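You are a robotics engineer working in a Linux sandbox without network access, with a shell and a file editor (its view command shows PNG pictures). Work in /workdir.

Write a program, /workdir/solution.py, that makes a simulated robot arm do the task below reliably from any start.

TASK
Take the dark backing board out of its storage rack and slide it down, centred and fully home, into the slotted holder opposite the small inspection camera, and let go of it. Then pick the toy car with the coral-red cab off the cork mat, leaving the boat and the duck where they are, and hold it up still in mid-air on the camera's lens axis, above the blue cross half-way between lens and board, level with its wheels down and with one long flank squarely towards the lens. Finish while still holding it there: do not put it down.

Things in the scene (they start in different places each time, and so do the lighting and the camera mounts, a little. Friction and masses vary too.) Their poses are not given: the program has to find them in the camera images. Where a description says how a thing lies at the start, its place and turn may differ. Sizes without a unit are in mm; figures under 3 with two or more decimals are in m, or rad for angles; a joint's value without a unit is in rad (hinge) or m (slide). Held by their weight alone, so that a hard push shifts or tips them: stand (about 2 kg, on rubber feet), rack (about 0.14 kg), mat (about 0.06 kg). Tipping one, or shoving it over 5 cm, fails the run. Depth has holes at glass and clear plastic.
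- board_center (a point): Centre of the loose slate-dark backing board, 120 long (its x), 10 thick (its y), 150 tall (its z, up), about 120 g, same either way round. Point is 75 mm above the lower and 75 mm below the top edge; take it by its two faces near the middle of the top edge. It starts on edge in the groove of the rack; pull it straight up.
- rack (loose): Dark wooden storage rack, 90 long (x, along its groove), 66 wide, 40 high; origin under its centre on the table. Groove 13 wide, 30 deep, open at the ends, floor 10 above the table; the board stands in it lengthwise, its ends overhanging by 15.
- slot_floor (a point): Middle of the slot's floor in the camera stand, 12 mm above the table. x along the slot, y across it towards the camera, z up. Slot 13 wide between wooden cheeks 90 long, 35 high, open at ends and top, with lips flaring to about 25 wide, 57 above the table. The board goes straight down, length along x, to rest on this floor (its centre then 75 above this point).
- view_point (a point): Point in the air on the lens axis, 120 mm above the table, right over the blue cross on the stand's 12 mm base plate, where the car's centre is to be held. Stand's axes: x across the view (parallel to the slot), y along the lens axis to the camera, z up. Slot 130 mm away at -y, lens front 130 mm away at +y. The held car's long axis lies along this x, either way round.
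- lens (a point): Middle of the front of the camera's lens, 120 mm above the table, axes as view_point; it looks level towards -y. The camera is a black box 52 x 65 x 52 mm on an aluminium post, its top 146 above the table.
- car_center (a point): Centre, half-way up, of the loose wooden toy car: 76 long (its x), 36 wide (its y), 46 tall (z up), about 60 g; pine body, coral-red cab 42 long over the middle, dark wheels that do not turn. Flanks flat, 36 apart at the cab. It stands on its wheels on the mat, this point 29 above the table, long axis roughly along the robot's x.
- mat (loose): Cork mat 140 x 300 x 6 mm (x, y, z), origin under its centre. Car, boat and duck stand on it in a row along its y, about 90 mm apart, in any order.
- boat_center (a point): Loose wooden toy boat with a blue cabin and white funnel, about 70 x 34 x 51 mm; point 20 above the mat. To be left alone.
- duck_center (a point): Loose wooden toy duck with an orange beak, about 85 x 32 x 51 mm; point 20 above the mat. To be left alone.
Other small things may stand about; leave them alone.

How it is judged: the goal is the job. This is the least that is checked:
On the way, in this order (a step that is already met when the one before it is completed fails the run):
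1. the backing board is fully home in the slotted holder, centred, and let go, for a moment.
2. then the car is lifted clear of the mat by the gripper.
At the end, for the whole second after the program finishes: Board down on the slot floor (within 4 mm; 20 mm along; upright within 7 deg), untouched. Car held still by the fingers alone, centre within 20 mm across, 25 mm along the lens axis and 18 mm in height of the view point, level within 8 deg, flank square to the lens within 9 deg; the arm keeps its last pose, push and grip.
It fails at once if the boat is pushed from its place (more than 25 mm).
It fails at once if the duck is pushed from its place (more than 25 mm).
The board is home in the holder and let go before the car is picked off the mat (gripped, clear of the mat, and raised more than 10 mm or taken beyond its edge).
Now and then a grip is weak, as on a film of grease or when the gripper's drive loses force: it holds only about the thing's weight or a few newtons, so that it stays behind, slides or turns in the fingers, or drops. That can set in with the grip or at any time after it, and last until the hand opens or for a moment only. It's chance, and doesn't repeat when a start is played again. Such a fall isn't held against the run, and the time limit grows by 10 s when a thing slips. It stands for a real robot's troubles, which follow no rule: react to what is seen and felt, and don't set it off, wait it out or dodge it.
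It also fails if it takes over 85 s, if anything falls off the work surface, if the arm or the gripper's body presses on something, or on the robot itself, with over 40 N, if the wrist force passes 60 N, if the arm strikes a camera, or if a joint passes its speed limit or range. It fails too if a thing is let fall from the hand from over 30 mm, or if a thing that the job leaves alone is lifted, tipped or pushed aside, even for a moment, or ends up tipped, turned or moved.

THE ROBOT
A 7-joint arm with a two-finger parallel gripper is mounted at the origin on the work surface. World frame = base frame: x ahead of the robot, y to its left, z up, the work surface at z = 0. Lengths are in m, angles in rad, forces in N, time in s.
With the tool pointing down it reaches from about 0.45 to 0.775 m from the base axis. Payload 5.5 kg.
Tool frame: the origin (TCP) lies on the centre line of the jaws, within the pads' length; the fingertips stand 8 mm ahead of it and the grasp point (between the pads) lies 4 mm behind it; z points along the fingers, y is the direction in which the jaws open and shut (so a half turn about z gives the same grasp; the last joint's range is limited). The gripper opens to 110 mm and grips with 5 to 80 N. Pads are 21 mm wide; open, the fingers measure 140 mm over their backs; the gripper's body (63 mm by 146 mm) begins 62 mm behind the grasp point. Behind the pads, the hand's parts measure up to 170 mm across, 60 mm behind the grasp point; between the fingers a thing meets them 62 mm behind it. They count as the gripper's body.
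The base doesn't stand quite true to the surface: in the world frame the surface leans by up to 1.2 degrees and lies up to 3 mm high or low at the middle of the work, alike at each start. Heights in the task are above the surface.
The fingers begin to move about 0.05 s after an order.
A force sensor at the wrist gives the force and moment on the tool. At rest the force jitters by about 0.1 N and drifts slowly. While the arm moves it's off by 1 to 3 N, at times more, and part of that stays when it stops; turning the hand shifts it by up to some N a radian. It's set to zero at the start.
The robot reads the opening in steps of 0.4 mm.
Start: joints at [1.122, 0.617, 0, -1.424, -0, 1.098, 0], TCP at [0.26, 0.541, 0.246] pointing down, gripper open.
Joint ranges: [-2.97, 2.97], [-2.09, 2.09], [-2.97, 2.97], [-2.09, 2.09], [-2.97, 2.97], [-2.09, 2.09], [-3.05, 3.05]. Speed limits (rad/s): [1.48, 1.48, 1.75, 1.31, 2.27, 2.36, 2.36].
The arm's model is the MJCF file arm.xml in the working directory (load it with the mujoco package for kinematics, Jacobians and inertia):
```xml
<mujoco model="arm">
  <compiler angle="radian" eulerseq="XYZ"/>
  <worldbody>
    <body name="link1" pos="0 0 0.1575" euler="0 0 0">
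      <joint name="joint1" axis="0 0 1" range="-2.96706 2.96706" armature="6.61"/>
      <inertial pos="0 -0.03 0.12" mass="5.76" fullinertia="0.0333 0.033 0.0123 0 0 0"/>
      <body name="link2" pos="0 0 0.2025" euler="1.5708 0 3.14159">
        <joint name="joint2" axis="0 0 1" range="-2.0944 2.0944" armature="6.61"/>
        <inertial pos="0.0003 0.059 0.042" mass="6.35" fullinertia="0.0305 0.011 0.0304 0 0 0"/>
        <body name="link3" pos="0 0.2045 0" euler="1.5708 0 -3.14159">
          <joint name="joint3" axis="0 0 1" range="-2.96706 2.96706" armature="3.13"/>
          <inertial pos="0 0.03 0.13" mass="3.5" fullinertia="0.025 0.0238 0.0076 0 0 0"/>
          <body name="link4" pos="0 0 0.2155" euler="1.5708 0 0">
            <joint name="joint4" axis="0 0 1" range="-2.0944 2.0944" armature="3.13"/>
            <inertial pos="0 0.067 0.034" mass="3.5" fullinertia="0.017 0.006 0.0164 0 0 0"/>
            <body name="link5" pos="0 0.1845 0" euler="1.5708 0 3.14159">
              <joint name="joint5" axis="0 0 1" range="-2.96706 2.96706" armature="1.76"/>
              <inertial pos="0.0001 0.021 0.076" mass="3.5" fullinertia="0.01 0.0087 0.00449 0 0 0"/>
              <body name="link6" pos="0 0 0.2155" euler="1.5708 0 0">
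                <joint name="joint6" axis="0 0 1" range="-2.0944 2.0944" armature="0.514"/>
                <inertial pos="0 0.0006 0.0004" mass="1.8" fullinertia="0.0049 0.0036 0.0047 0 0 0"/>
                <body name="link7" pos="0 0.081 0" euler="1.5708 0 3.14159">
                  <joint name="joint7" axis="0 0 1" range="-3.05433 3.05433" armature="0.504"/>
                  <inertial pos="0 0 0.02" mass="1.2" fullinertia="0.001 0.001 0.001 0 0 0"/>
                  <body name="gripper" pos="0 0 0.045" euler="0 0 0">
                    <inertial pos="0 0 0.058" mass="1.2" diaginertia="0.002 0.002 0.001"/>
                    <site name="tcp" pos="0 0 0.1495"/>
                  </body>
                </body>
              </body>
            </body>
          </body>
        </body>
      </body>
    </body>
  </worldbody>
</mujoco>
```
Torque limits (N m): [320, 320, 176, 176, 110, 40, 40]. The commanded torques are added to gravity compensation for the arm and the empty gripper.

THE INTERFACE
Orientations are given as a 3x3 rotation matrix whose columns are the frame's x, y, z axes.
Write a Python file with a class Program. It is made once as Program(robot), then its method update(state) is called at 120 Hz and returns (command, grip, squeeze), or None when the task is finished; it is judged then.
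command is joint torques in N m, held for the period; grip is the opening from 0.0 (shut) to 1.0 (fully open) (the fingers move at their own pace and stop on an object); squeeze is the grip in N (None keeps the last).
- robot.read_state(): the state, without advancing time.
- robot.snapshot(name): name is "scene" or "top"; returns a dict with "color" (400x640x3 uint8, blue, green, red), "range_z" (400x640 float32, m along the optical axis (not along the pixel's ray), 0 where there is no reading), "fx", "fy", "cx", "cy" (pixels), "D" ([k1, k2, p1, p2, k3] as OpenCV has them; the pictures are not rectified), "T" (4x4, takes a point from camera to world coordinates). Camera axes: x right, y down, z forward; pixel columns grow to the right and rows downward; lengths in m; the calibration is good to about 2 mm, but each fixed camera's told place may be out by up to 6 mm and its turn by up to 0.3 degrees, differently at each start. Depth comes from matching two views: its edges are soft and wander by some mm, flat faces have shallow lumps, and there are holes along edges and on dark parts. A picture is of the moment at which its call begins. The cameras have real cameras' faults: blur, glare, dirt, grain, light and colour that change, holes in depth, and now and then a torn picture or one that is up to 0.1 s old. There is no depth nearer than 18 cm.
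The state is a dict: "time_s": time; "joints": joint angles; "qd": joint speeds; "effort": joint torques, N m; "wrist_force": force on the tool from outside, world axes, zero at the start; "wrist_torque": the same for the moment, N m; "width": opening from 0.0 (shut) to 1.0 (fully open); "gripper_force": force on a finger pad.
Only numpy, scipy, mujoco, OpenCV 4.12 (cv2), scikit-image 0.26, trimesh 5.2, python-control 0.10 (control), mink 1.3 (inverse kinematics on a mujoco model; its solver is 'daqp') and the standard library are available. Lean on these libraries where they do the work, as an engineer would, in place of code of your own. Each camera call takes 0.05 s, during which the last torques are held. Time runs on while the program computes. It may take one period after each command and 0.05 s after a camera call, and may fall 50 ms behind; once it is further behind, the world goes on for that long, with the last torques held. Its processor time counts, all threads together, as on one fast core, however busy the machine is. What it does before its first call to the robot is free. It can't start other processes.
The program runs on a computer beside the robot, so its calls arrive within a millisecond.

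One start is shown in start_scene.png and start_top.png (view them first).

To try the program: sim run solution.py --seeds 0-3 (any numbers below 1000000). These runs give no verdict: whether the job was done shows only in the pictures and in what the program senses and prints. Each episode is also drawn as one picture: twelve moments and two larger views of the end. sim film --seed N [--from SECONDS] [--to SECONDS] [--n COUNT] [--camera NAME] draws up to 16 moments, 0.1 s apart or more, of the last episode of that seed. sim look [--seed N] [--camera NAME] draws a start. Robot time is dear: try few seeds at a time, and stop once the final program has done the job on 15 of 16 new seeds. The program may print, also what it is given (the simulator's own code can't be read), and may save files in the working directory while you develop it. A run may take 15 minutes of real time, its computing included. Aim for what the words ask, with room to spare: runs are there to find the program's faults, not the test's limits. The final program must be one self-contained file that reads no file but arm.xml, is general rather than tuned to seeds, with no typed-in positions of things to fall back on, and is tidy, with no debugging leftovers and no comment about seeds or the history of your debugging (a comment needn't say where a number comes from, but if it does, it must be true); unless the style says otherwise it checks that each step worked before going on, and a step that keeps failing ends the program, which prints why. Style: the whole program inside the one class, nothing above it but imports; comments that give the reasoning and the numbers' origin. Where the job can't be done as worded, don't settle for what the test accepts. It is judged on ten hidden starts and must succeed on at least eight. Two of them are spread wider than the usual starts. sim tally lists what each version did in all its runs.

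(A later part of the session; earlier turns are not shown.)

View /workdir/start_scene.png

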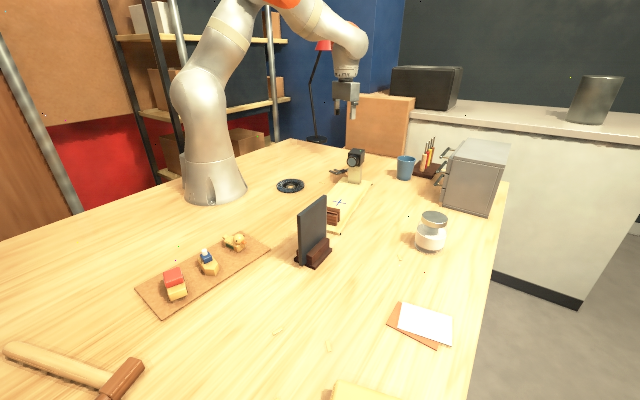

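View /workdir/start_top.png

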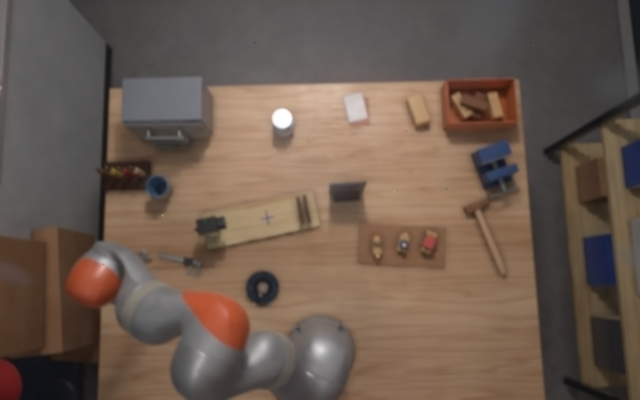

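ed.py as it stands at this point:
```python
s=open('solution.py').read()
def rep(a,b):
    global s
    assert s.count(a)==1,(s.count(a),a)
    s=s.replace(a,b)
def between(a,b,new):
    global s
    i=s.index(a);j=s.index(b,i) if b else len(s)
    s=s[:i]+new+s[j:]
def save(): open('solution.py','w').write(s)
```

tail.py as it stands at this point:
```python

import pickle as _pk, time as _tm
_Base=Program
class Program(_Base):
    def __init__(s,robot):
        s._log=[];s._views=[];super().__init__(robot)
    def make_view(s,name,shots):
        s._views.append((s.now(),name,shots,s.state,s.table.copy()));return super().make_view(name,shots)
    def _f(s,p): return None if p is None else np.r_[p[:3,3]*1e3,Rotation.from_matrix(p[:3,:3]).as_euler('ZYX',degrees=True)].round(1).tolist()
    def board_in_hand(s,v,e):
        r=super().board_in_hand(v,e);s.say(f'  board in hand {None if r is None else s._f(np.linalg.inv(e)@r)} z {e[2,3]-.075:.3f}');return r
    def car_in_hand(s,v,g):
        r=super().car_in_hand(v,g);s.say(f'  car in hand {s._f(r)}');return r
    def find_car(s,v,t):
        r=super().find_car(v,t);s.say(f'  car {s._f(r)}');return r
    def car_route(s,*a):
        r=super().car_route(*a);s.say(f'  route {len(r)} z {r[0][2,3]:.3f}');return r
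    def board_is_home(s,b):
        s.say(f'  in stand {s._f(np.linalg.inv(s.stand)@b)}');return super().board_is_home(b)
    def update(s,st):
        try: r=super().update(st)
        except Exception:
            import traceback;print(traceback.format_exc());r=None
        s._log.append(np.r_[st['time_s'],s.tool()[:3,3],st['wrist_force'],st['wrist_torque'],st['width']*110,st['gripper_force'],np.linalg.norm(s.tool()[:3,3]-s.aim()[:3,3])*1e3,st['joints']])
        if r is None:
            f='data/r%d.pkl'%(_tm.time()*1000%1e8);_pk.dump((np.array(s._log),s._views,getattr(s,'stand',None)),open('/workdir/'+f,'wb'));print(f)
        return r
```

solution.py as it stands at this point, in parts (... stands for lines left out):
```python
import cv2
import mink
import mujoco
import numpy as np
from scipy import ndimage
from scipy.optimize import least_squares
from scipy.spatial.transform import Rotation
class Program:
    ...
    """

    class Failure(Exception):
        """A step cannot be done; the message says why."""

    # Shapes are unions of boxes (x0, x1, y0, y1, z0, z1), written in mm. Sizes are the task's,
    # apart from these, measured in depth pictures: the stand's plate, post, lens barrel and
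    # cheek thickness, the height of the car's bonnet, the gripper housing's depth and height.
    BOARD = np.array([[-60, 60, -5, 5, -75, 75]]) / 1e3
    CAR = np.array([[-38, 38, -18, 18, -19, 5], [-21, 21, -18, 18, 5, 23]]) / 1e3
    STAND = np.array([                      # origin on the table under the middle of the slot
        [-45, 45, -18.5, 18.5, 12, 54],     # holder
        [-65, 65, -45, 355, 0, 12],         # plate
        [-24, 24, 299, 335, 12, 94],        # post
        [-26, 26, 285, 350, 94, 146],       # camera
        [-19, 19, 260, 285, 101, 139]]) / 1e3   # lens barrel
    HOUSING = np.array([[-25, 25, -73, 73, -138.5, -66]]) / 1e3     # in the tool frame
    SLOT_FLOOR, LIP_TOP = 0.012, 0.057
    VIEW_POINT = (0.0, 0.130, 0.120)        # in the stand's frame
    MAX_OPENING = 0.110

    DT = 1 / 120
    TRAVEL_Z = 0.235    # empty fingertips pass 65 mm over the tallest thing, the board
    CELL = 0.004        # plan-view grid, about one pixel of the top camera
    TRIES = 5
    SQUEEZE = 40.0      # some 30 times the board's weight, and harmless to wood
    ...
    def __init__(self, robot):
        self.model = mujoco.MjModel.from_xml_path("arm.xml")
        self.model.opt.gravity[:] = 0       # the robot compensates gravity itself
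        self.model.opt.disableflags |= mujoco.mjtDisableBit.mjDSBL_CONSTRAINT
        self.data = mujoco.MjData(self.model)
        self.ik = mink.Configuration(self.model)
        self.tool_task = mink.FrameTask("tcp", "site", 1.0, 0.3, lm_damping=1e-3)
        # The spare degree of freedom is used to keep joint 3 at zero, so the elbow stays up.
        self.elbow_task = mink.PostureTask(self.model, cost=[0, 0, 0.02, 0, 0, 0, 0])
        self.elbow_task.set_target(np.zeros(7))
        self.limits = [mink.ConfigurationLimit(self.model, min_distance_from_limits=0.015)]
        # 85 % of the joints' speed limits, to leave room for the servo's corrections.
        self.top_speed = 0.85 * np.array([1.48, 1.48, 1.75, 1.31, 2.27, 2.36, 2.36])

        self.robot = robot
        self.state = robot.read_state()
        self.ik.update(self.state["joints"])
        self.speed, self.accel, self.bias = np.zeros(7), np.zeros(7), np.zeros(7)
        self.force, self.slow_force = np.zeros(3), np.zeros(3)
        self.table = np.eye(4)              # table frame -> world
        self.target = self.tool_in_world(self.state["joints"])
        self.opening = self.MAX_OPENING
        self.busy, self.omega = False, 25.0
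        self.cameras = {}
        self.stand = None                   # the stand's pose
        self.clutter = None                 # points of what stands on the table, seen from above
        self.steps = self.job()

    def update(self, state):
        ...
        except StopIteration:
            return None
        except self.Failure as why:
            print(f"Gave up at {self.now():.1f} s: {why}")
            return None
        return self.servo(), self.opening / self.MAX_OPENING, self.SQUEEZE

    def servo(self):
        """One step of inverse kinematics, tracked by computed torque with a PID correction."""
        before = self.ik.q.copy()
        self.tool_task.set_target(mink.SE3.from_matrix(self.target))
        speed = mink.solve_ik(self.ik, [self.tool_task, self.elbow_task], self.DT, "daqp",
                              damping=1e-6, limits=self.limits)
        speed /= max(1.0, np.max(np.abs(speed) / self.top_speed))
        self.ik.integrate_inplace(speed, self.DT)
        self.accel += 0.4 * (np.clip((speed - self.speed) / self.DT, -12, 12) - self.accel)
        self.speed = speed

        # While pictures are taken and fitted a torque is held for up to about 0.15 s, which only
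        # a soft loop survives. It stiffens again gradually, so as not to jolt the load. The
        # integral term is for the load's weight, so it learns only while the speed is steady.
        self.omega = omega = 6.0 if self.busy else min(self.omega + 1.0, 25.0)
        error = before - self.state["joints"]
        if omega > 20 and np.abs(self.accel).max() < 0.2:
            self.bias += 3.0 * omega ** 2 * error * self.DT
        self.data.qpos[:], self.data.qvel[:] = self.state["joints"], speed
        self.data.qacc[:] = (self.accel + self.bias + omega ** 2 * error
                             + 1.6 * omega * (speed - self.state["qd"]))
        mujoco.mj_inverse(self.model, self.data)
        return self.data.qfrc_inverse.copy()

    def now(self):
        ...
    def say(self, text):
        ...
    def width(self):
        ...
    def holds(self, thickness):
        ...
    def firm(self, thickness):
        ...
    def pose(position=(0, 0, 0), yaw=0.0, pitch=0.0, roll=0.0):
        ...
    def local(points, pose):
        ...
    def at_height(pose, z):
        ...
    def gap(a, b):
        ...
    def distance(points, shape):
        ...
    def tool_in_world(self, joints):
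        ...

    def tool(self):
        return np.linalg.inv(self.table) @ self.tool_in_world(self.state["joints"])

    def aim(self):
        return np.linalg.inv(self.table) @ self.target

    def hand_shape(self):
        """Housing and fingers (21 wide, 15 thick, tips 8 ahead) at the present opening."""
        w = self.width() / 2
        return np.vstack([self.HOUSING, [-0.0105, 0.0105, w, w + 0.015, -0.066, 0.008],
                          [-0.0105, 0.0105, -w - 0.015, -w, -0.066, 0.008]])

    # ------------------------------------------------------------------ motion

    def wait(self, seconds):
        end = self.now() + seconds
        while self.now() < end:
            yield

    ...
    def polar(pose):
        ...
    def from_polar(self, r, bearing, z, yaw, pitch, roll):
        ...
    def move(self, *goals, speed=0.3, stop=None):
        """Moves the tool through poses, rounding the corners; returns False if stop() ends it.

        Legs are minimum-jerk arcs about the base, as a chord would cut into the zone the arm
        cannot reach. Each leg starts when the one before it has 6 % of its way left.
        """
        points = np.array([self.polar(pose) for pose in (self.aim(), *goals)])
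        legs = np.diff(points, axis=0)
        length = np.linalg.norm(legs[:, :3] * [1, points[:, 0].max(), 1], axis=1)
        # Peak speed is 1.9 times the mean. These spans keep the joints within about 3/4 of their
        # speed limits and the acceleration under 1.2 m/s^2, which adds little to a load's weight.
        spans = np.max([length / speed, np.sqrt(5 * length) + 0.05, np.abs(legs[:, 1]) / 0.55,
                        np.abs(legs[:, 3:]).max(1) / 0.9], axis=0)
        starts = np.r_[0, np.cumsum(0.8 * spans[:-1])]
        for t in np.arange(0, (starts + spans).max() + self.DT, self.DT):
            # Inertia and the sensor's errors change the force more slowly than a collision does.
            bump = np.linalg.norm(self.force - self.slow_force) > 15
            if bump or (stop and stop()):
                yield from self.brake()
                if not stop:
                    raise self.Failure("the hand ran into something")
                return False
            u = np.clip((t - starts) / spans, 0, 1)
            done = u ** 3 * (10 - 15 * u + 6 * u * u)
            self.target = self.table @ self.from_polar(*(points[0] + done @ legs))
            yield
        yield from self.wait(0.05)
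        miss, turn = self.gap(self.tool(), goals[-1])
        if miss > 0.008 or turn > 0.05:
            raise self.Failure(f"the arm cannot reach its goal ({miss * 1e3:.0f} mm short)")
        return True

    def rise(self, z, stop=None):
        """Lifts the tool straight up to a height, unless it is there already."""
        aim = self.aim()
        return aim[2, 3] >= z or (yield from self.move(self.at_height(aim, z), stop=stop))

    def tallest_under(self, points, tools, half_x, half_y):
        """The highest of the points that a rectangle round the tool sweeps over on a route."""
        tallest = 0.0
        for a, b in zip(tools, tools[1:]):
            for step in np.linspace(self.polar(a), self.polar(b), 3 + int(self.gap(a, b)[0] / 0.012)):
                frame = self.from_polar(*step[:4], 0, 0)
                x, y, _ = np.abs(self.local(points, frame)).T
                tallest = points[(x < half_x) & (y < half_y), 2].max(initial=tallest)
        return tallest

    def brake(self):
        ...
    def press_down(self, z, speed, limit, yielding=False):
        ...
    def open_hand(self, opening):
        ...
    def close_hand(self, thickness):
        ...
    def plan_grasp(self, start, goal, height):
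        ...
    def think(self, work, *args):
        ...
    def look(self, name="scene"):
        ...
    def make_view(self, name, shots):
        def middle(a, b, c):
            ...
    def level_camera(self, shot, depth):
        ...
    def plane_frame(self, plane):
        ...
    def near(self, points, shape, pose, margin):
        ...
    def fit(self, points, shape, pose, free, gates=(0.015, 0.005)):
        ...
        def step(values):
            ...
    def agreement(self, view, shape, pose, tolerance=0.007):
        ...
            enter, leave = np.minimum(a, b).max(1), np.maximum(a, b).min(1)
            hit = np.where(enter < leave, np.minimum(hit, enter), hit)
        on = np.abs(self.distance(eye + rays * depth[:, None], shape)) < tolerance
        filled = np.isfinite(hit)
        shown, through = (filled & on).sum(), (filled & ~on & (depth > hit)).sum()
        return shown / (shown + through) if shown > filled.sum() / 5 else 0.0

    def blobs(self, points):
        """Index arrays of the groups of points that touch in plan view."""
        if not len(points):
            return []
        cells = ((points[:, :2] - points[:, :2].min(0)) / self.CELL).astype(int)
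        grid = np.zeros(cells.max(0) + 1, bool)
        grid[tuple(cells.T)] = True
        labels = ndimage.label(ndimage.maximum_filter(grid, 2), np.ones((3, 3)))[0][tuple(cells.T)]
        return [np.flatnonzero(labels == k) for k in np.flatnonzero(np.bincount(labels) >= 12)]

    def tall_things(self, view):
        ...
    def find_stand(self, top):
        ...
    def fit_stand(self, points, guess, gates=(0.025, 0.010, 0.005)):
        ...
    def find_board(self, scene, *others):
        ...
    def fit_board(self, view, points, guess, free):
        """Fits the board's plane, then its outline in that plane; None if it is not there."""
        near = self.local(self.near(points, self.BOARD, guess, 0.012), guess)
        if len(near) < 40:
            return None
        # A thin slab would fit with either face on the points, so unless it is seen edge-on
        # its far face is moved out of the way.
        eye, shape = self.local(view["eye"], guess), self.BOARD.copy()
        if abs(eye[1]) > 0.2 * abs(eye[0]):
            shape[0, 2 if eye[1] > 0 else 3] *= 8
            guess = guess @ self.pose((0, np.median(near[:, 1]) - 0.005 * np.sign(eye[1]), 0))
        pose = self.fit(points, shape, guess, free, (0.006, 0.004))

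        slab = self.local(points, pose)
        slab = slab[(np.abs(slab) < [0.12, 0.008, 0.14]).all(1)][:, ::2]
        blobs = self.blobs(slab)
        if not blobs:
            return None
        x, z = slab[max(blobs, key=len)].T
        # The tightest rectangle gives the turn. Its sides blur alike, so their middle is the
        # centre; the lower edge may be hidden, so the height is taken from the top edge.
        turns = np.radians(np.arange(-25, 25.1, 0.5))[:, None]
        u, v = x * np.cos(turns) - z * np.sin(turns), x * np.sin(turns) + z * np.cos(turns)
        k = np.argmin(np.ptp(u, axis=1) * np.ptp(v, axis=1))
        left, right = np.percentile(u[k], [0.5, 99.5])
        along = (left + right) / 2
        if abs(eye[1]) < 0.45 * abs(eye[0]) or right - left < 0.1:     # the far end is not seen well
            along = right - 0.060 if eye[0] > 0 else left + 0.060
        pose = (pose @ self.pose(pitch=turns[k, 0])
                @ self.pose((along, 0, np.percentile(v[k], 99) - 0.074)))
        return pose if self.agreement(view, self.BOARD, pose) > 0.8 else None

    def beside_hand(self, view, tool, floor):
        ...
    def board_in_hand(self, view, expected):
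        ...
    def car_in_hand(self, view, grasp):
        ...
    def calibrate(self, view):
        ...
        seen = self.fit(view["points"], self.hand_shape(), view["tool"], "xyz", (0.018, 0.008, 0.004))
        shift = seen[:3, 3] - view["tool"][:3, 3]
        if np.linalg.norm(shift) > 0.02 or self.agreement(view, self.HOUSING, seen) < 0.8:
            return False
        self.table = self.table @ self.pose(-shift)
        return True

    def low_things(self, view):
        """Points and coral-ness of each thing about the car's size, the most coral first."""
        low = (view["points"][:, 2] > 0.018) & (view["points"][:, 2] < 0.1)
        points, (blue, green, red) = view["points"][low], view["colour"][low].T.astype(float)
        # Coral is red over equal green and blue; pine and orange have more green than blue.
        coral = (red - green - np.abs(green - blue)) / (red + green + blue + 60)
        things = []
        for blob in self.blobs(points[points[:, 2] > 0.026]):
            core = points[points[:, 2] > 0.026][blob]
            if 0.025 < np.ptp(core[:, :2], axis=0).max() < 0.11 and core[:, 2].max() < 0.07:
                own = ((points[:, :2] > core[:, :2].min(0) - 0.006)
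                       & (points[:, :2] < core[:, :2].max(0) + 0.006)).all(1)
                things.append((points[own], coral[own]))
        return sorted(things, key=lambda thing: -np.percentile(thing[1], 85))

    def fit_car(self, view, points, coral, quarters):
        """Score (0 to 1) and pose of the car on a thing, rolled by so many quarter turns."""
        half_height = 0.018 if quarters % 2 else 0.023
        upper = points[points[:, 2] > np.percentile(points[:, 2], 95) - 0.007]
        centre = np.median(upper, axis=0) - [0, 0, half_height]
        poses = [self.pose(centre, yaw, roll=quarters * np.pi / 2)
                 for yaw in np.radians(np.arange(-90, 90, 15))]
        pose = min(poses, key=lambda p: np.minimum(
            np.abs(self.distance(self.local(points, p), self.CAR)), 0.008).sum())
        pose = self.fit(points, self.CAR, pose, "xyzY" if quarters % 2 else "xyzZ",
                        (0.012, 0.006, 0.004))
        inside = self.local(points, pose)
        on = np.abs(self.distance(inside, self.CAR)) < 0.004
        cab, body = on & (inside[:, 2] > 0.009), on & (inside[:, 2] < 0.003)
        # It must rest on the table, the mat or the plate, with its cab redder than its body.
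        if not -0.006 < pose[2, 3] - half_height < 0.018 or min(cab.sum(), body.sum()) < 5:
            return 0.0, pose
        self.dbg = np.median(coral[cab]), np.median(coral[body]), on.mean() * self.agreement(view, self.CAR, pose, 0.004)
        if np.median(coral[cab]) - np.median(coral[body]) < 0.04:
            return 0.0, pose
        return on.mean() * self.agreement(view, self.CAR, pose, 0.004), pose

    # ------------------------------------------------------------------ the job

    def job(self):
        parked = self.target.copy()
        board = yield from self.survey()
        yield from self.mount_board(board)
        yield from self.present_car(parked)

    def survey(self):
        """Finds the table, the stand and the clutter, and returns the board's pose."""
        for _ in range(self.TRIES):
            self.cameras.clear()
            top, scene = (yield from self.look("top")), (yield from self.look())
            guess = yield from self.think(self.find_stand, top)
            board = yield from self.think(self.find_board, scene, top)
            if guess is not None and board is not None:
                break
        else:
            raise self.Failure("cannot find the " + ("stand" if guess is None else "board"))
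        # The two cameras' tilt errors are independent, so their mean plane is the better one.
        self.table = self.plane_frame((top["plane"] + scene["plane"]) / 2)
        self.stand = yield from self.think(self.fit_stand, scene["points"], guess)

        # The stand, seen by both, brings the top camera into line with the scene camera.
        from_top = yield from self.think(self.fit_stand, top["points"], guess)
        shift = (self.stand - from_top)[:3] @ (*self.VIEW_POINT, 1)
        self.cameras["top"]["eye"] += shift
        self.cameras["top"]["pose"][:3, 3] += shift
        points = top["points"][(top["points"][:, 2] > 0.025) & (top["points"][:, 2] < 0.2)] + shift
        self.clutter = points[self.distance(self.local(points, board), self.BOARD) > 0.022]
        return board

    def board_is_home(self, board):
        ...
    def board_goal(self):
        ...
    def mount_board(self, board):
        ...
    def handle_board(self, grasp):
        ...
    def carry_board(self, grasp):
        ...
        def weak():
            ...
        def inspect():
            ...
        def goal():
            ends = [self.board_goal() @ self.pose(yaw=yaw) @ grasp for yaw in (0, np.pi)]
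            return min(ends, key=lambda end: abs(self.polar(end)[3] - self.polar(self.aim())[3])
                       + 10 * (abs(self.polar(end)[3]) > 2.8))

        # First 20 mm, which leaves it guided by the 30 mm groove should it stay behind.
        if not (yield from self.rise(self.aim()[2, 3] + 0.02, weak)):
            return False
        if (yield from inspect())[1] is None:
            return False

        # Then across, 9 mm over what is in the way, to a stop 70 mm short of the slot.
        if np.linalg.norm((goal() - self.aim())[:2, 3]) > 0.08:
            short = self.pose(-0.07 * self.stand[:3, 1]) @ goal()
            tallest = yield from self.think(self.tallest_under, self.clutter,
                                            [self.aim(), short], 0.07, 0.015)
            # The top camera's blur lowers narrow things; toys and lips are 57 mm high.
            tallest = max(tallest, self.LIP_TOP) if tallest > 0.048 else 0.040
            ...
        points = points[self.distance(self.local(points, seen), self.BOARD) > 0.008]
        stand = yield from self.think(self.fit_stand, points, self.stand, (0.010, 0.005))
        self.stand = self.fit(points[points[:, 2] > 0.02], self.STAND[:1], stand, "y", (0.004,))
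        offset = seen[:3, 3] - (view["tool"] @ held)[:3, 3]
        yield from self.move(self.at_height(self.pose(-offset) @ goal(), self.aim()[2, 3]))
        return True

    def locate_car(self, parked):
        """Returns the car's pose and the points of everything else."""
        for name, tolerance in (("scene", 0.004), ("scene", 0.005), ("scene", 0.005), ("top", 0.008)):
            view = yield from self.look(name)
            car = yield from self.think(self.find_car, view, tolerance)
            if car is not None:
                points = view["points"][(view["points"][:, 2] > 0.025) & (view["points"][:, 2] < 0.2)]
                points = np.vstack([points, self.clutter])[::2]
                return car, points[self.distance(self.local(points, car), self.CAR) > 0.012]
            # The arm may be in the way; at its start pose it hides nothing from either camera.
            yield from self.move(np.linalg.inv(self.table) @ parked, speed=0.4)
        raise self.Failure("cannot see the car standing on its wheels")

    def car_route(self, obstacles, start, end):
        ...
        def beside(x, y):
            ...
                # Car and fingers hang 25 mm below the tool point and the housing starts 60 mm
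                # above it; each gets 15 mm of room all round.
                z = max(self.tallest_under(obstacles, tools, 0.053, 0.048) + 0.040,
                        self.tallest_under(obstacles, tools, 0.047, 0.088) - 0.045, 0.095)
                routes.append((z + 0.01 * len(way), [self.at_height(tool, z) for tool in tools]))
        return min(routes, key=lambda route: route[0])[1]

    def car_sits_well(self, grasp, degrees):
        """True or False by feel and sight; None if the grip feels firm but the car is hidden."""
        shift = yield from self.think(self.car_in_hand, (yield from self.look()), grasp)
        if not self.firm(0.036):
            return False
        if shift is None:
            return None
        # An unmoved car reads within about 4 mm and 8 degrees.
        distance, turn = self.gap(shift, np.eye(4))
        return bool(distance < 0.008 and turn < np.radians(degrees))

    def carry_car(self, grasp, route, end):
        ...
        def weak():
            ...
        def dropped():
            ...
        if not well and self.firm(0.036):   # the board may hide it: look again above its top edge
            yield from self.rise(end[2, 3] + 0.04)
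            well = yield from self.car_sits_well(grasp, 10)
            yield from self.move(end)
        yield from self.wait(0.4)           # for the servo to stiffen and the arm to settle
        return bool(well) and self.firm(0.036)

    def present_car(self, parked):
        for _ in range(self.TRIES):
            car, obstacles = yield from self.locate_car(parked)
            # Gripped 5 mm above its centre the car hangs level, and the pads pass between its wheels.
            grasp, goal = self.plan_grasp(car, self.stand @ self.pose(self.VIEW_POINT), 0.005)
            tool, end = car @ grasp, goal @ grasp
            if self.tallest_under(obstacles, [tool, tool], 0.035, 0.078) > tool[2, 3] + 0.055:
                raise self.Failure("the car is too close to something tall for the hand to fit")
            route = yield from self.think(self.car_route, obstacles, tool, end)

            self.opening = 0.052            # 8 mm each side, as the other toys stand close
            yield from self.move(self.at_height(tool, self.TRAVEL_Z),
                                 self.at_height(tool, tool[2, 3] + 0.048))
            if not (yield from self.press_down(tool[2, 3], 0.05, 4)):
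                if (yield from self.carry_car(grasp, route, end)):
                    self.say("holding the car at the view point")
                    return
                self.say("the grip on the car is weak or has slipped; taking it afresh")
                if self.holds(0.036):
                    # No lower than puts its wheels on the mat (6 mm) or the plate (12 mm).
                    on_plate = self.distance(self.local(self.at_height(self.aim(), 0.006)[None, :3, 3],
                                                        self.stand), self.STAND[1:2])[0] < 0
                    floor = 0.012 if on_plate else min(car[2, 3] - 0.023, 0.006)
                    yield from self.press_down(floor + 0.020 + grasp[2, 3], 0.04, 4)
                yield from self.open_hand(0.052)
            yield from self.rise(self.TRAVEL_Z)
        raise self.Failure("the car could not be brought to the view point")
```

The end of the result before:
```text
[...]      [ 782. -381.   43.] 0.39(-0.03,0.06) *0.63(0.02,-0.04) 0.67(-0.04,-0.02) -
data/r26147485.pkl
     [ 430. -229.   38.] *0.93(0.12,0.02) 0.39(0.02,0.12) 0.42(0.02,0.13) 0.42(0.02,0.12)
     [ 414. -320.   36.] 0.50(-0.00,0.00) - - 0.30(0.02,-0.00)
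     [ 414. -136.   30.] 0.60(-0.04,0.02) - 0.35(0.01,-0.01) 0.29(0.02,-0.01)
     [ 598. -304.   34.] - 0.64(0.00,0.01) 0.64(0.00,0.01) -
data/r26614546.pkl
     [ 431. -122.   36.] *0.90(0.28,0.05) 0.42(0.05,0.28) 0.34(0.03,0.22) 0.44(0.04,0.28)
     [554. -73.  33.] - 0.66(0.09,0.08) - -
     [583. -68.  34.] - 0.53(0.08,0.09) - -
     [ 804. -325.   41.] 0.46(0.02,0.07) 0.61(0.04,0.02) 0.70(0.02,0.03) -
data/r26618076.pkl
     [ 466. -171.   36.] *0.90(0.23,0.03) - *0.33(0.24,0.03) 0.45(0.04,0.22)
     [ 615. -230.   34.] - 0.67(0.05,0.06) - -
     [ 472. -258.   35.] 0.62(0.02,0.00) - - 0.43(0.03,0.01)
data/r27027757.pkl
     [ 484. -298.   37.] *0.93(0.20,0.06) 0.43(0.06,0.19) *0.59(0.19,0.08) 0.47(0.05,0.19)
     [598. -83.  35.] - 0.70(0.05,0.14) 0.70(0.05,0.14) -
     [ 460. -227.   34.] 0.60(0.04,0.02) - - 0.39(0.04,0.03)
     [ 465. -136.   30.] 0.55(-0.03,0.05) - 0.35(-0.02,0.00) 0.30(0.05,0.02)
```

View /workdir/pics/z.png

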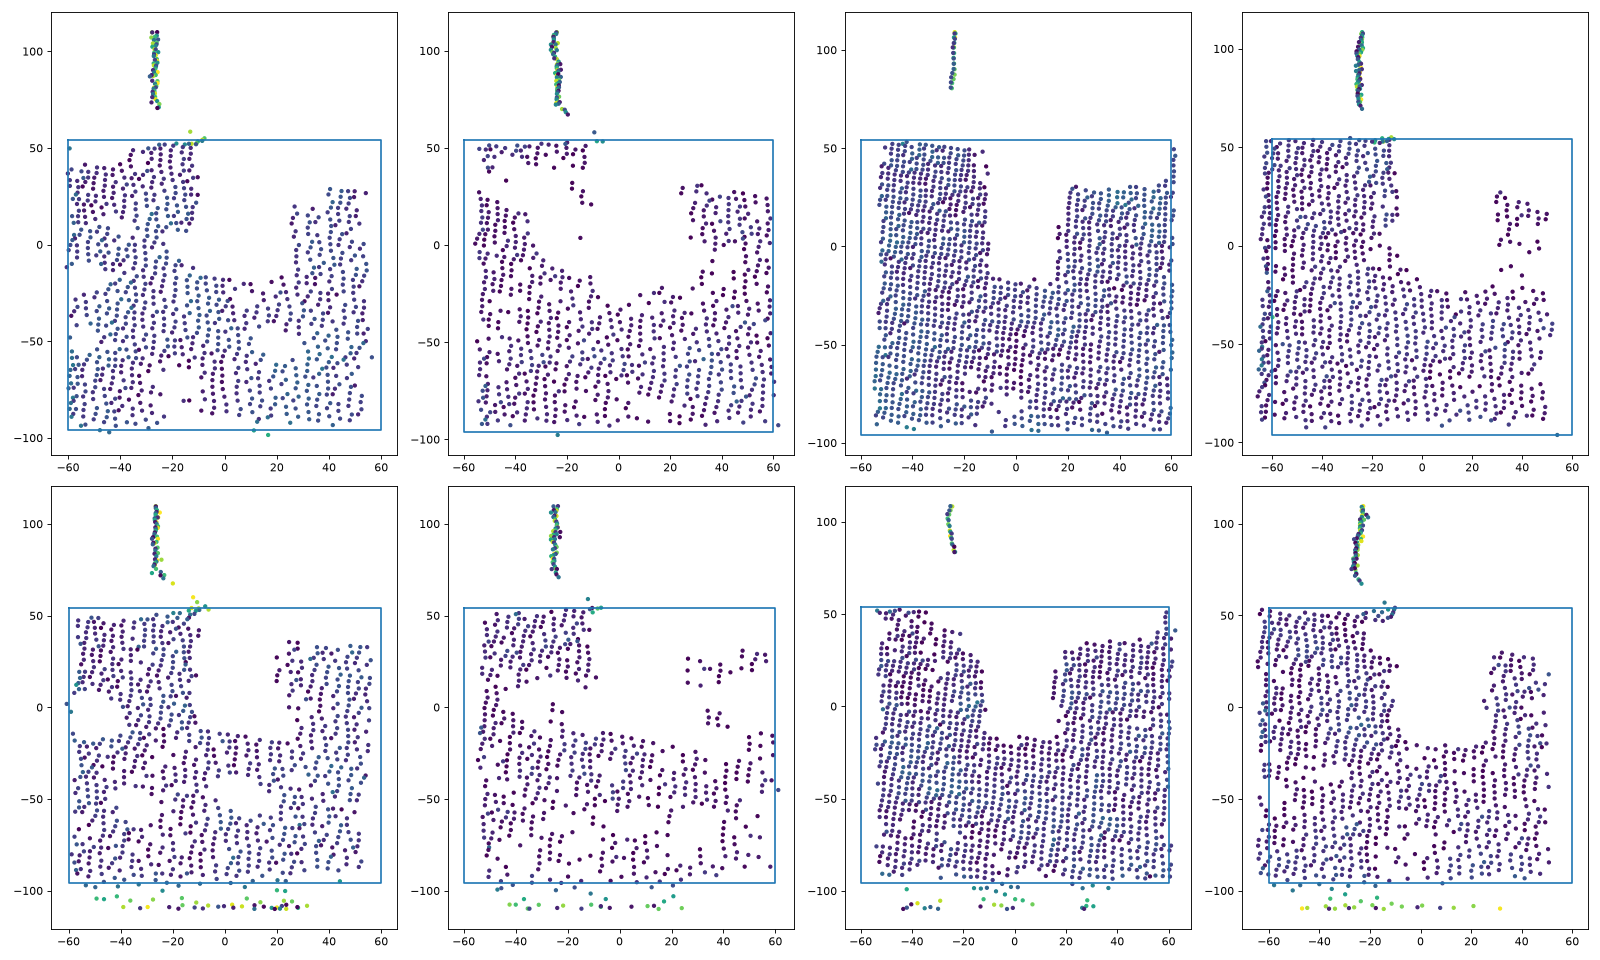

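```bash
cd /workdir; python - <<'E'
from ed import *
rep("# cheek thickness, the height of the car's bonnet, the gripper housing's depth and height.","# cheek thickness, the car's bonnet, the gripper housing's depth and height. The wrist is\n    # only a rough bound.")
rep("    SLOT_FLOOR, LIP_TOP","    WRIST = np.array([[-55, 55, -55, 55, -215, -139], [-85, 85, -85, 85, -350, -215]]) / 1e3\n    SLOT_FLOOR, LIP_TOP")
rep("self.clutter = None                 # points of what stands on the table, seen from above","self.clutter = None                 # points of the things that stay where they are")
rep("        self.cameras = {}\n","        self.parked = self.target.copy()    # here the arm hides nothing from either camera\n        self.cameras = {}\n")
between("    def hand_shape","    # ------------------------------------------------------------------ motion",'''    def hand_shape(self, opening=None):
        """Housing and fingers (21 wide, 15 thick, tips 8 ahead), by default as they are now."""
        w = (self.width() if opening is None else opening) / 2
        return np.vstack([self.HOUSING, [-0.0105, 0.0105, w, w + 0.015, -0.066, 0.008],
                          [-0.0105, 0.0105, -w - 0.015, -w, -0.066, 0.008]])

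    def outline(self, shape, pose=np.eye(4)):
        """Points through a shape, at most 24 mm apart: closer than height_map's thinnest thing."""
        grids = [np.meshgrid(*(np.linspace(a, b, 2 + int((b - a) / 0.024))
                               for a, b in box.reshape(3, 2))) for box in shape]
        points = np.hstack([np.reshape(grid, (3, -1)) for grid in grids]).T
        return self.local(points, np.linalg.inv(pose))

    def cells(self, points):
        """Indices into a plan-view grid of 2 m by 2 m round the base."""
        return tuple(np.clip((points[:, :2] + 1) / self.CELL, 0, 499).astype(int).T)

    def height_map(self, points):
        """The height of things in plan view, each grown by 12 mm all round; -1 where free."""
        heights = np.full((500, 500), -1, "f4")
        np.maximum.at(heights, self.cells(points), points[:, 2])
        return cv2.dilate(heights, np.ones((7, 7)))

    def intrusion(self, heights, outline, *tools):
        """How far points fixed to the tool dip into things along a route; negative if clear."""
        depths = []
        for tool in self.trace(tools):
            points = outline @ tool[:3, :3].T + tool[:3, 3]
            depths.append((heights[self.cells(points)] - points[:, 2]).max())
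        return max(depths)

''')
between("    def tallest_under","    def brake",'''    def trace(self, tools):
        """Poses about 15 mm or 0.1 rad apart along the route that move() takes through tools."""
        yield tools[0]
        for a, b in zip(tools, tools[1:]):
            length, turn = self.gap(a, b)
            steps = np.linspace(self.polar(a), self.polar(b), 2 + int(max(length / 0.015, turn / 0.1)))
            yield from (self.from_polar(*step) for step in steps[1:])

    def can_follow(self, *tools):
        """Whether the joints' ranges let the tool go from here through these poses."""
        arm = mink.Configuration(self.model, self.ik.q)
        for tool in self.trace([self.aim(), *tools]):
            self.step_towards(arm, self.table @ tool)
            if np.linalg.norm(self.tool_task.compute_error(arm)) > 0.005:
                return False
        return True

''')
between("    def servo(self):","        self.accel +=",'''    def step_towards(self, arm, target, top_speed=np.inf):
        """Advances a configuration by one step of inverse kinematics; returns the joint speeds."""
        self.tool_task.set_target(mink.SE3.from_matrix(target))
        speed = mink.solve_ik(arm, [self.tool_task, self.elbow_task], self.DT, "daqp",
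                              damping=1e-6, limits=self.limits)
        speed /= max(1.0, np.max(np.abs(speed) / top_speed))
        arm.integrate_inplace(speed, self.DT)
        return speed

    def servo(self):
        """Tracks the target by computed torque with a PID correction."""
        before = self.ik.q.copy()
        speed = self.step_towards(self.ik, self.target, self.top_speed)
''')
rep("np.abs(legs[:, 3:]).max(1) / 0.9], axis=0)","np.abs(legs[:, 3]) / 0.9, np.abs(legs[:, 4:]).max(1) / 0.45], axis=0)")
rep('''    def blobs(self, points):
        """Index arrays of the groups of points that touch in plan view."""''','''    def blobs(self, points, bridge=2):
        """Index arrays of the groups of points in plan view, joined over gaps under bridge cells."""''')
rep("        labels = ndimage.label(ndimage.maximum_filter(grid, 2), np.ones((3, 3)))[0][tuple(cells.T)]\n","        labels = ndimage.label(ndimage.maximum_filter(grid, bridge), np.ones((3, 3)))[0]\n        labels = labels[tuple(cells.T)]\n")
rep("blobs = self.blobs(slab)","blobs = self.blobs(slab, 4)         # the dark face has holes")
rep("np.percentile(v[k], 99) - 0.074","np.percentile(v[k], 99.7) - 0.074")
between("    def low_things","        # Coral is red",'''    def low_things(self, view, known=None):
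        """Points and coral-ness of each thing about the car's size, the most coral first.

        Given a height map of the known things, only what has appeared since is returned.
        """
        z = view["points"][:, 2]
        low = (z > 0.018) & (z < 0.1)
        if known is not None:
            low &= z > known[self.cells(view["points"])] + 0.012
        points, (blue, green, red) = view["points"][low], view["colour"][low].T.astype(float)
''')
rep('''        things = []
        for blob in self.blobs(points[points[:, 2] > 0.026]):
            core = points[points[:, 2] > 0.026][blob]
''','''        things, upper = [], points[points[:, 2] > 0.026]
        for blob in self.blobs(upper):
            core = upper[blob]
''')
between("        # It must rest on the table, the mat","    # ------------------------------------------------------------------ the job",'''        if not -0.006 < pose[2, 3] - half_height < 0.018 or min(cab.sum(), body.sum()) < 5:
            return 0.0, pose                # it must rest on the table, the mat or the plate
        red_cab = np.median(coral[cab]) - np.median(coral[body]) > 0.04
        return on.mean() * self.agreement(view, self.CAR, pose, 0.004) - 0.15 * (not red_cab), pose

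    def standing_things(self, view):
        z = view["points"][:, 2]
        return view["points"][(z > 0.022) & (z < 0.2)]      # above that is only the arm

''')
between("    def job(self):","    def survey",'''    def job(self):
        board = yield from self.survey()
        yield from self.mount_board(board)
        yield from self.present_car()

''')
rep('top["points"][(top["points"][:, 2] > 0.025) & (top["points"][:, 2] < 0.2)] + shift','self.standing_things(top) + shift')
rep('''            tallest = yield from self.think(self.tallest_under, self.clutter,
                                            [self.aim(), short], 0.07, 0.015)
''','''            tallest = yield from self.think(
                self.intrusion, self.height_map(self.clutter), self.outline(self.BOARD, held),
                self.at_height(self.aim(), on_table), self.at_height(short, on_table))
''')
between("    def locate_car","    def car_sits_well",'''    def spot_car(self):
        """The first look for the car, on its wheels; all else in view is noted as clutter."""
        for _ in range(self.TRIES):
            view = yield from self.look()
            fits = []
            for thing in (yield from self.think(self.low_things, view))[:6]:
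                fits.append((yield from self.think(self.fit_car, view, *thing, 0)))
            score, car = max(fits, key=lambda fit: fit[0], default=(0, None))
            if score > 0.72:                # the car scores about 0.9, the other things under 0.7
                points = np.vstack([self.standing_things(view), self.clutter])
                self.clutter = points[self.distance(self.local(points, car), self.CAR) > 0.016]
                return car
            yield from self.move(np.linalg.inv(self.table) @ self.parked, speed=0.4)
        raise self.Failure("cannot find the car")

    def recover_car(self, heights):
        """Finds the car after a slip and, if it has fallen over, stands it on its wheels again."""
        for _ in range(self.TRIES):
            yield from self.rise(self.TRAVEL_Z)
            view, fits = (yield from self.look()), []
            for thing in (yield from self.think(self.low_things, view, heights))[:2]:
                for quarters in (0, 1, -1, 2):
                    fit = yield from self.think(self.fit_car, view, *thing, quarters)
                    fits.append((*fit, quarters))
            score, car, quarters = max(fits, key=lambda fit: fit[0], default=(0, None, 0))
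            if score > 0.65 and quarters == 0:
                return car
            if score <= 0.65:
                # Hidden or askew. The top camera is too blurred to tell which way up it is,
                # but shows its long axis, which is enough to bring it into the open.
                yield from self.move(np.linalg.inv(self.table) @ self.parked, speed=0.4)
                things = yield from self.think(self.low_things, (yield from self.look("top")), heights)
                if not things:
                    continue
                points = max((thing[0] for thing in things), key=len)
                centre, axis = cv2.PCACompute(points[:, :2].astype(float), None)
                z = max(np.percentile(points[:, 2], 90) - 0.020, 0.018)
                car, quarters = self.pose((*centre[0], z), np.arctan2(axis[0, 1], axis[0, 0])), 0
            yield from self.turn_car(heights, car, quarters)
        raise self.Failure("the car could not be found and stood on its wheels again")

    def open_places(self, heights, car):
        """Level poses, lengthwise to the base, where the hand has room to lean; nearest first."""
        hand = self.outline(np.vstack([self.hand_shape(0.1), self.WRIST]))
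        room = self.outline(np.array([[-0.07, 0.07, -0.04, 0.04, 0, 0]]))
        places = [self.pose((r * np.cos(bearing), r * np.sin(bearing), 0), bearing)
                  for r in (0.54, 0.59, 0.64, 0.69) for bearing in np.arange(-0.8, 0.3, 0.08)]
        for place in sorted(places, key=lambda place: self.gap(place, car)[0]):
            x, y, _ = self.local(place[:3, 3], self.stand)
            # Off the plate, and not behind the board as the scene camera sees it.
            if (y < -0.11 or x > 0.14) and self.intrusion(heights, room, place) < 0 and all(
                    self.intrusion(heights, hand, self.at_height(place, 0.02)
                                   @ self.pose(yaw=np.pi / 2, pitch=np.pi + lean)) < -0.005
                    for lean in (-np.pi / 4, np.pi / 4)):
                yield place

    def plan_turn(self, heights, car, quarters):
        """Tool poses to take the car by its ends and put it down in the open, and the height between.

        Leaning 45 degrees one way at the pick and the other way at the put rolls it a quarter
        turn towards upright. Where there is no room to lean, it is only moved.
        """
        hand = self.outline(np.vstack([self.hand_shape(0.1), self.WRIST]))
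        # The pads go on the ends of the body, 5 mm below the centre.
        body = self.pose(car[:3] @ (0, 0, -0.005, 1), np.arctan2(car[1, 0], car[0, 0]))
        place = yield from self.think(next, self.open_places(heights, car), None)
        if place is None:
            raise self.Failure("there is no open place to stand the car up in")
        for roll in {0: [0], 1: [-1, 0], -1: [1, 0], 2: [1, -1, 0]}[quarters]:
            lean = roll * np.pi / 4
            # Height of the body's middle when put down: 18 mm on a side or on the wheels.
            rest = 0.018 if roll else body[2, 3]
            for hand_turn, car_turn in ((1, 0), (-1, 0), (1, np.pi), (-1, np.pi)):
                grasp = self.pose(yaw=hand_turn * np.pi / 2, pitch=np.pi)
                pick = body @ self.pose(roll=-lean) @ grasp
                put = self.at_height(place, rest) @ self.pose(yaw=car_turn, roll=lean) @ grasp
                if roll and self.intrusion(heights, hand, pick) > -0.005:
                    break
                load = np.vstack([hand, self.outline(self.CAR, np.linalg.inv(pick) @ car)])
                low = [self.at_height(tool, 0.06) for tool in (pick, put)]
                z = 0.06 + max((yield from self.think(self.intrusion, heights, load, *low)) + 0.012, 0)
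                route = [self.at_height(pick, self.TRAVEL_Z), pick, self.at_height(pick, z),
                         self.at_height(put, z), put]
                if (yield from self.think(self.can_follow, *route)):
                    return pick, put, z
        raise self.Failure("the fallen car is out of reach")

    def turn_car(self, heights, car, quarters):
        self.say("the car is not standing free on its wheels; taking it by its ends")
        pick, put, z = yield from self.plan_turn(heights, car, quarters)
        self.check_room(heights, pick)
        self.opening = 0.1
        yield from self.move(self.at_height(pick, self.TRAVEL_Z), speed=0.35)
        yield from self.move(self.at_height(pick, pick[2, 3] + 0.05))
        if (not (yield from self.press_down(pick[2, 3], 0.05, 4))
                and (yield from self.close_hand(0.076))):
            way = (self.at_height(pick, z), self.at_height(put, z),
                   self.at_height(put, put[2, 3] + 0.015))
            if (yield from self.move(*way, speed=0.2, stop=lambda: not self.holds(0.076))):
                yield from self.press_down(put[2, 3] - 0.015, 0.03, 4)
        yield from self.open_hand(0.1)

    def check_room(self, heights, tool):
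        if self.intrusion(heights, self.outline(self.HOUSING), tool) > 0:
            raise self.Failure("the car is too close to something tall for the hand to fit")

    def car_route(self, heights, grasp, start, end):
        """Tool poses from above start to above end, by the lowest route: a fall is then short.

        The ways tried are straight, and round either end of the board (60 mm from the axis).
        """
        def beside(x, y):
            return self.pose(self.stand[:3, :3] @ (x, y - self.VIEW_POINT[1], 0)) @ end

        load = np.vstack([self.outline(self.hand_shape(0.036)),
                          self.outline(self.CAR, np.linalg.inv(grasp))])
        routes = []
        for way in [[]] + [[beside(x, -0.09), beside(x, 0.12)] for x in (0.13, -0.13)]:
            if all(0.43 < np.hypot(*tool[:2, 3]) < 0.76 for tool in way):
                # At this height the wheels pass 14 mm over the other toys.
                tools = [self.at_height(tool, 0.095) for tool in (start, *way, end)]
                dip = yield from self.think(self.intrusion, heights, load, *tools)
                z = 0.095 + max(dip + 0.018, 0)
                routes.append((z + 0.01 * len(way), [self.at_height(tool, z) for tool in tools]))
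        return min(routes, key=lambda route: route[0])[1]

''')
between("    def present_car",None,'''    def present_car(self):
        car = yield from self.spot_car()
        heights = self.height_map(self.clutter)
        for _ in range(self.TRIES):
            # Gripped 5 mm above its centre the car hangs level, and the pads pass between its wheels.
            grasp, goal = self.plan_grasp(car, self.stand @ self.pose(self.VIEW_POINT), 0.005)
            tool, end = car @ grasp, goal @ grasp
            self.check_room(heights, tool)
            route = yield from self.car_route(heights, grasp, tool, end)

            self.opening = 0.052            # 8 mm each side, as the other toys stand close
            yield from self.move(self.at_height(tool, self.TRAVEL_Z),
                                 self.at_height(tool, tool[2, 3] + 0.048))
            if not (yield from self.press_down(tool[2, 3], 0.05, 4)):
                if (yield from self.carry_car(grasp, route, end)):
                    self.say("holding the car at the view point")
                    return
                self.say("the grip on the car is weak or has slipped; taking it afresh")
                if self.holds(0.036):
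                    # Down where it came from or on the plate, and 3 mm more to make sure of it.
                    at_end = self.gap(self.aim(), end)[0] < 0.02
                    rest = self.SLOT_FLOOR + 0.023 + grasp[2, 3] if at_end else tool[2, 3]
                    yield from self.press_down(rest - 0.003, 0.05, 4)
                yield from self.open_hand(0.052)
            car = yield from self.recover_car(heights)
        raise self.Failure("the car could not be brought to the view point")
''')
save()
t=open('tail.py').read()
t=t.replace('''    def find_car(s,v,t):
        r=super().find_car(v,t);s.say(f'  car {s._f(r)}');return r
''','''    def fit_car(s,v,p,c,q):
        r=super().fit_car(v,p,c,q)
        if r[0]>.55: s.say(f'  car q{q} {r[0]:.2f} {s._f(r[1])}')
        return r
    def plan_turn(s,*a):
        r=yield from super().plan_turn(*a);s.say(f'  turn from {s._f(a[1])} pick {s._f(r[0])} put {s._f(r[1])} z {r[2]:.3f}');return r
''').replace("r=super().car_route","r=yield from super().car_route")
t=t.replace("s._views.append((s.now(),name,shots,s.state,s.table.copy()));","s._views.append((s.now(),name,[shots[1]]*3,s.state,s.table.copy()));")
open('tail.py','w').write(t)
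E
. ./mk.sh;  mk c False .036 "y>-.08 and z>.09" .3 1;  mk d False .036 "y>.12 and abs(x)<.003" .3 9
```

```text
seed 1: ran (37.69 s, 0.05 s of it while the program computed)
  peaks (forces smoothed over 0.04 s; joint_speed as a share of its limit): {'wrist_N': 7.08, 'joint_speed': 0.69}
  printed:
      7.5 s    board in hand [-0.8, -0.1, -0.4, 0.0, 0.0, 0.0] z 0.032
     10.6 s    board in hand [2.2, -0.0, -1.5, 0.0, 0.0, -0.0] z 0.049
     12.1 s    board in hand [3.1, -0.0, -2.1, -0.0, 0.0, 0.0] z 0.066
     16.5 s    board in hand [2.7, 1.7, 9.6, 0.0, -1.5, -0.0] z 0.001
     16.6 s    in stand [-0.7, 0.3, 85.7, 180.0, -1.6, -0.2]
     18.1 s    in stand [-0.9, -0.1, 85.4, -0.3, 0.0, -0.2]
     18.1 s  the board is home and let go
     18.4 s    car q0 0.93 [411.1, -216.4, 28.3, -22.4, 0.0, 0.0]
     18.6 s    route 4 z 0.095
     23.3 s    car in hand [-0.2, 0.0, -0.7, -0.0, -1.7, 0.0]
     25.7 s  INJECT
     26.2 s  the grip on the car is weak or has slipped; taking it afresh
     27.9 s    car q0 0.90 [651.6, 114.5, 22.8, -6.2, 0.0, 0.0]
     27.9 s    route 2 z 0.113
     32.2 s    car in hand [-0.1, 0.0, -1.4, -0.0, 0.1, -0.0]
     34.5 s    car in hand None
     35.4 s    car in hand [1.0, -0.0, -2.5, -0.0, -0.5, -0.0]
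     36.4 s  holding the car at the view point
    data/r27312247.pkl
seed 1 drawn, picture: /workdir/pics/film_26_1.png
1 run
seed 9: ran (56.93 s, 0.12 s of it while the program computed)
  peaks (forces smoothed over 0.04 s; joint_speed as a share of its limit): {'wrist_N': 9.63, 'joint_speed': 0.71}
  printed:
      7.0 s    board in hand [-0.3, -0.7, -0.7, -0.0, 0.5, -0.0] z 0.031
      7.3 s  the grip on the board is weak or has slipped; setting it down
     11.0 s    board in hand [4.6, -1.3, 14.8, 0.0, -2.5, -0.0] z -0.002
     11.0 s    in stand [-22.6, -139.8, 87.9, 80.8, -2.5, 0.0]
     12.7 s    board in hand [-5.4, -0.5, -2.8, -0.0, 2.5, -0.0] z 0.033
     15.6 s    board in hand [-0.7, 1.1, -2.6, -0.0, 2.5, -0.0] z 0.049
     17.1 s    board in hand [-0.5, 1.7, -4.0, 0.0, 2.5, -0.0] z 0.066
     19.8 s    board in hand [-2.9, 1.1, -3.4, 0.0, 1.0, 0.0] z 0.015
     19.8 s    in stand [1.7, 0.7, 86.3, -180.0, 1.0, 0.0]
     21.2 s    in stand [1.8, 1.0, 86.6, 0.2, 0.0, 0.2]
     21.2 s  the board is home and let go
     21.6 s    car q0 0.93 [469.3, -292.2, 28.4, 6.7, 0.0, 0.0]
     21.8 s    route 4 z 0.095
     26.5 s    car in hand [-0.1, 0.0, 0.2, -0.0, -1.0, 0.0]
     30.0 s  INJECT
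     30.8 s    car in hand None
     31.2 s  the grip on the car is weak or has slipped; taking it afresh
     34.7 s  the car is not standing free on its wheels; taking it by its ends
     34.8 s    turn from [563.3, 206.9, 37.0, 0.1, 0.0, 0.0] pick [563.3, 206.9, 32.0, -89.9, 0.0, 180.0] put [589.5, -249.2, 32.0, -112.9, 0.0, -180.0] z 0.188
     45.9 s    car q0 0.93 [589.6, -245.1, 22.9, -18.4, 0.0, 0.0]
     46.1 s    route 4 z 0.095
     51.0 s    car in hand [0.1, 0.0, 0.2, 0.0, 0.1, 0.0]
     55.2 s    car in hand [-0.5, 0.0, -0.5, 0.0, 1.1, -0.0]
     55.6 s  holding the car at the view point
    data/r27444625.pkl
seed 9 drawn, picture: /workdir/pics/film_27_9.png
1 run
```

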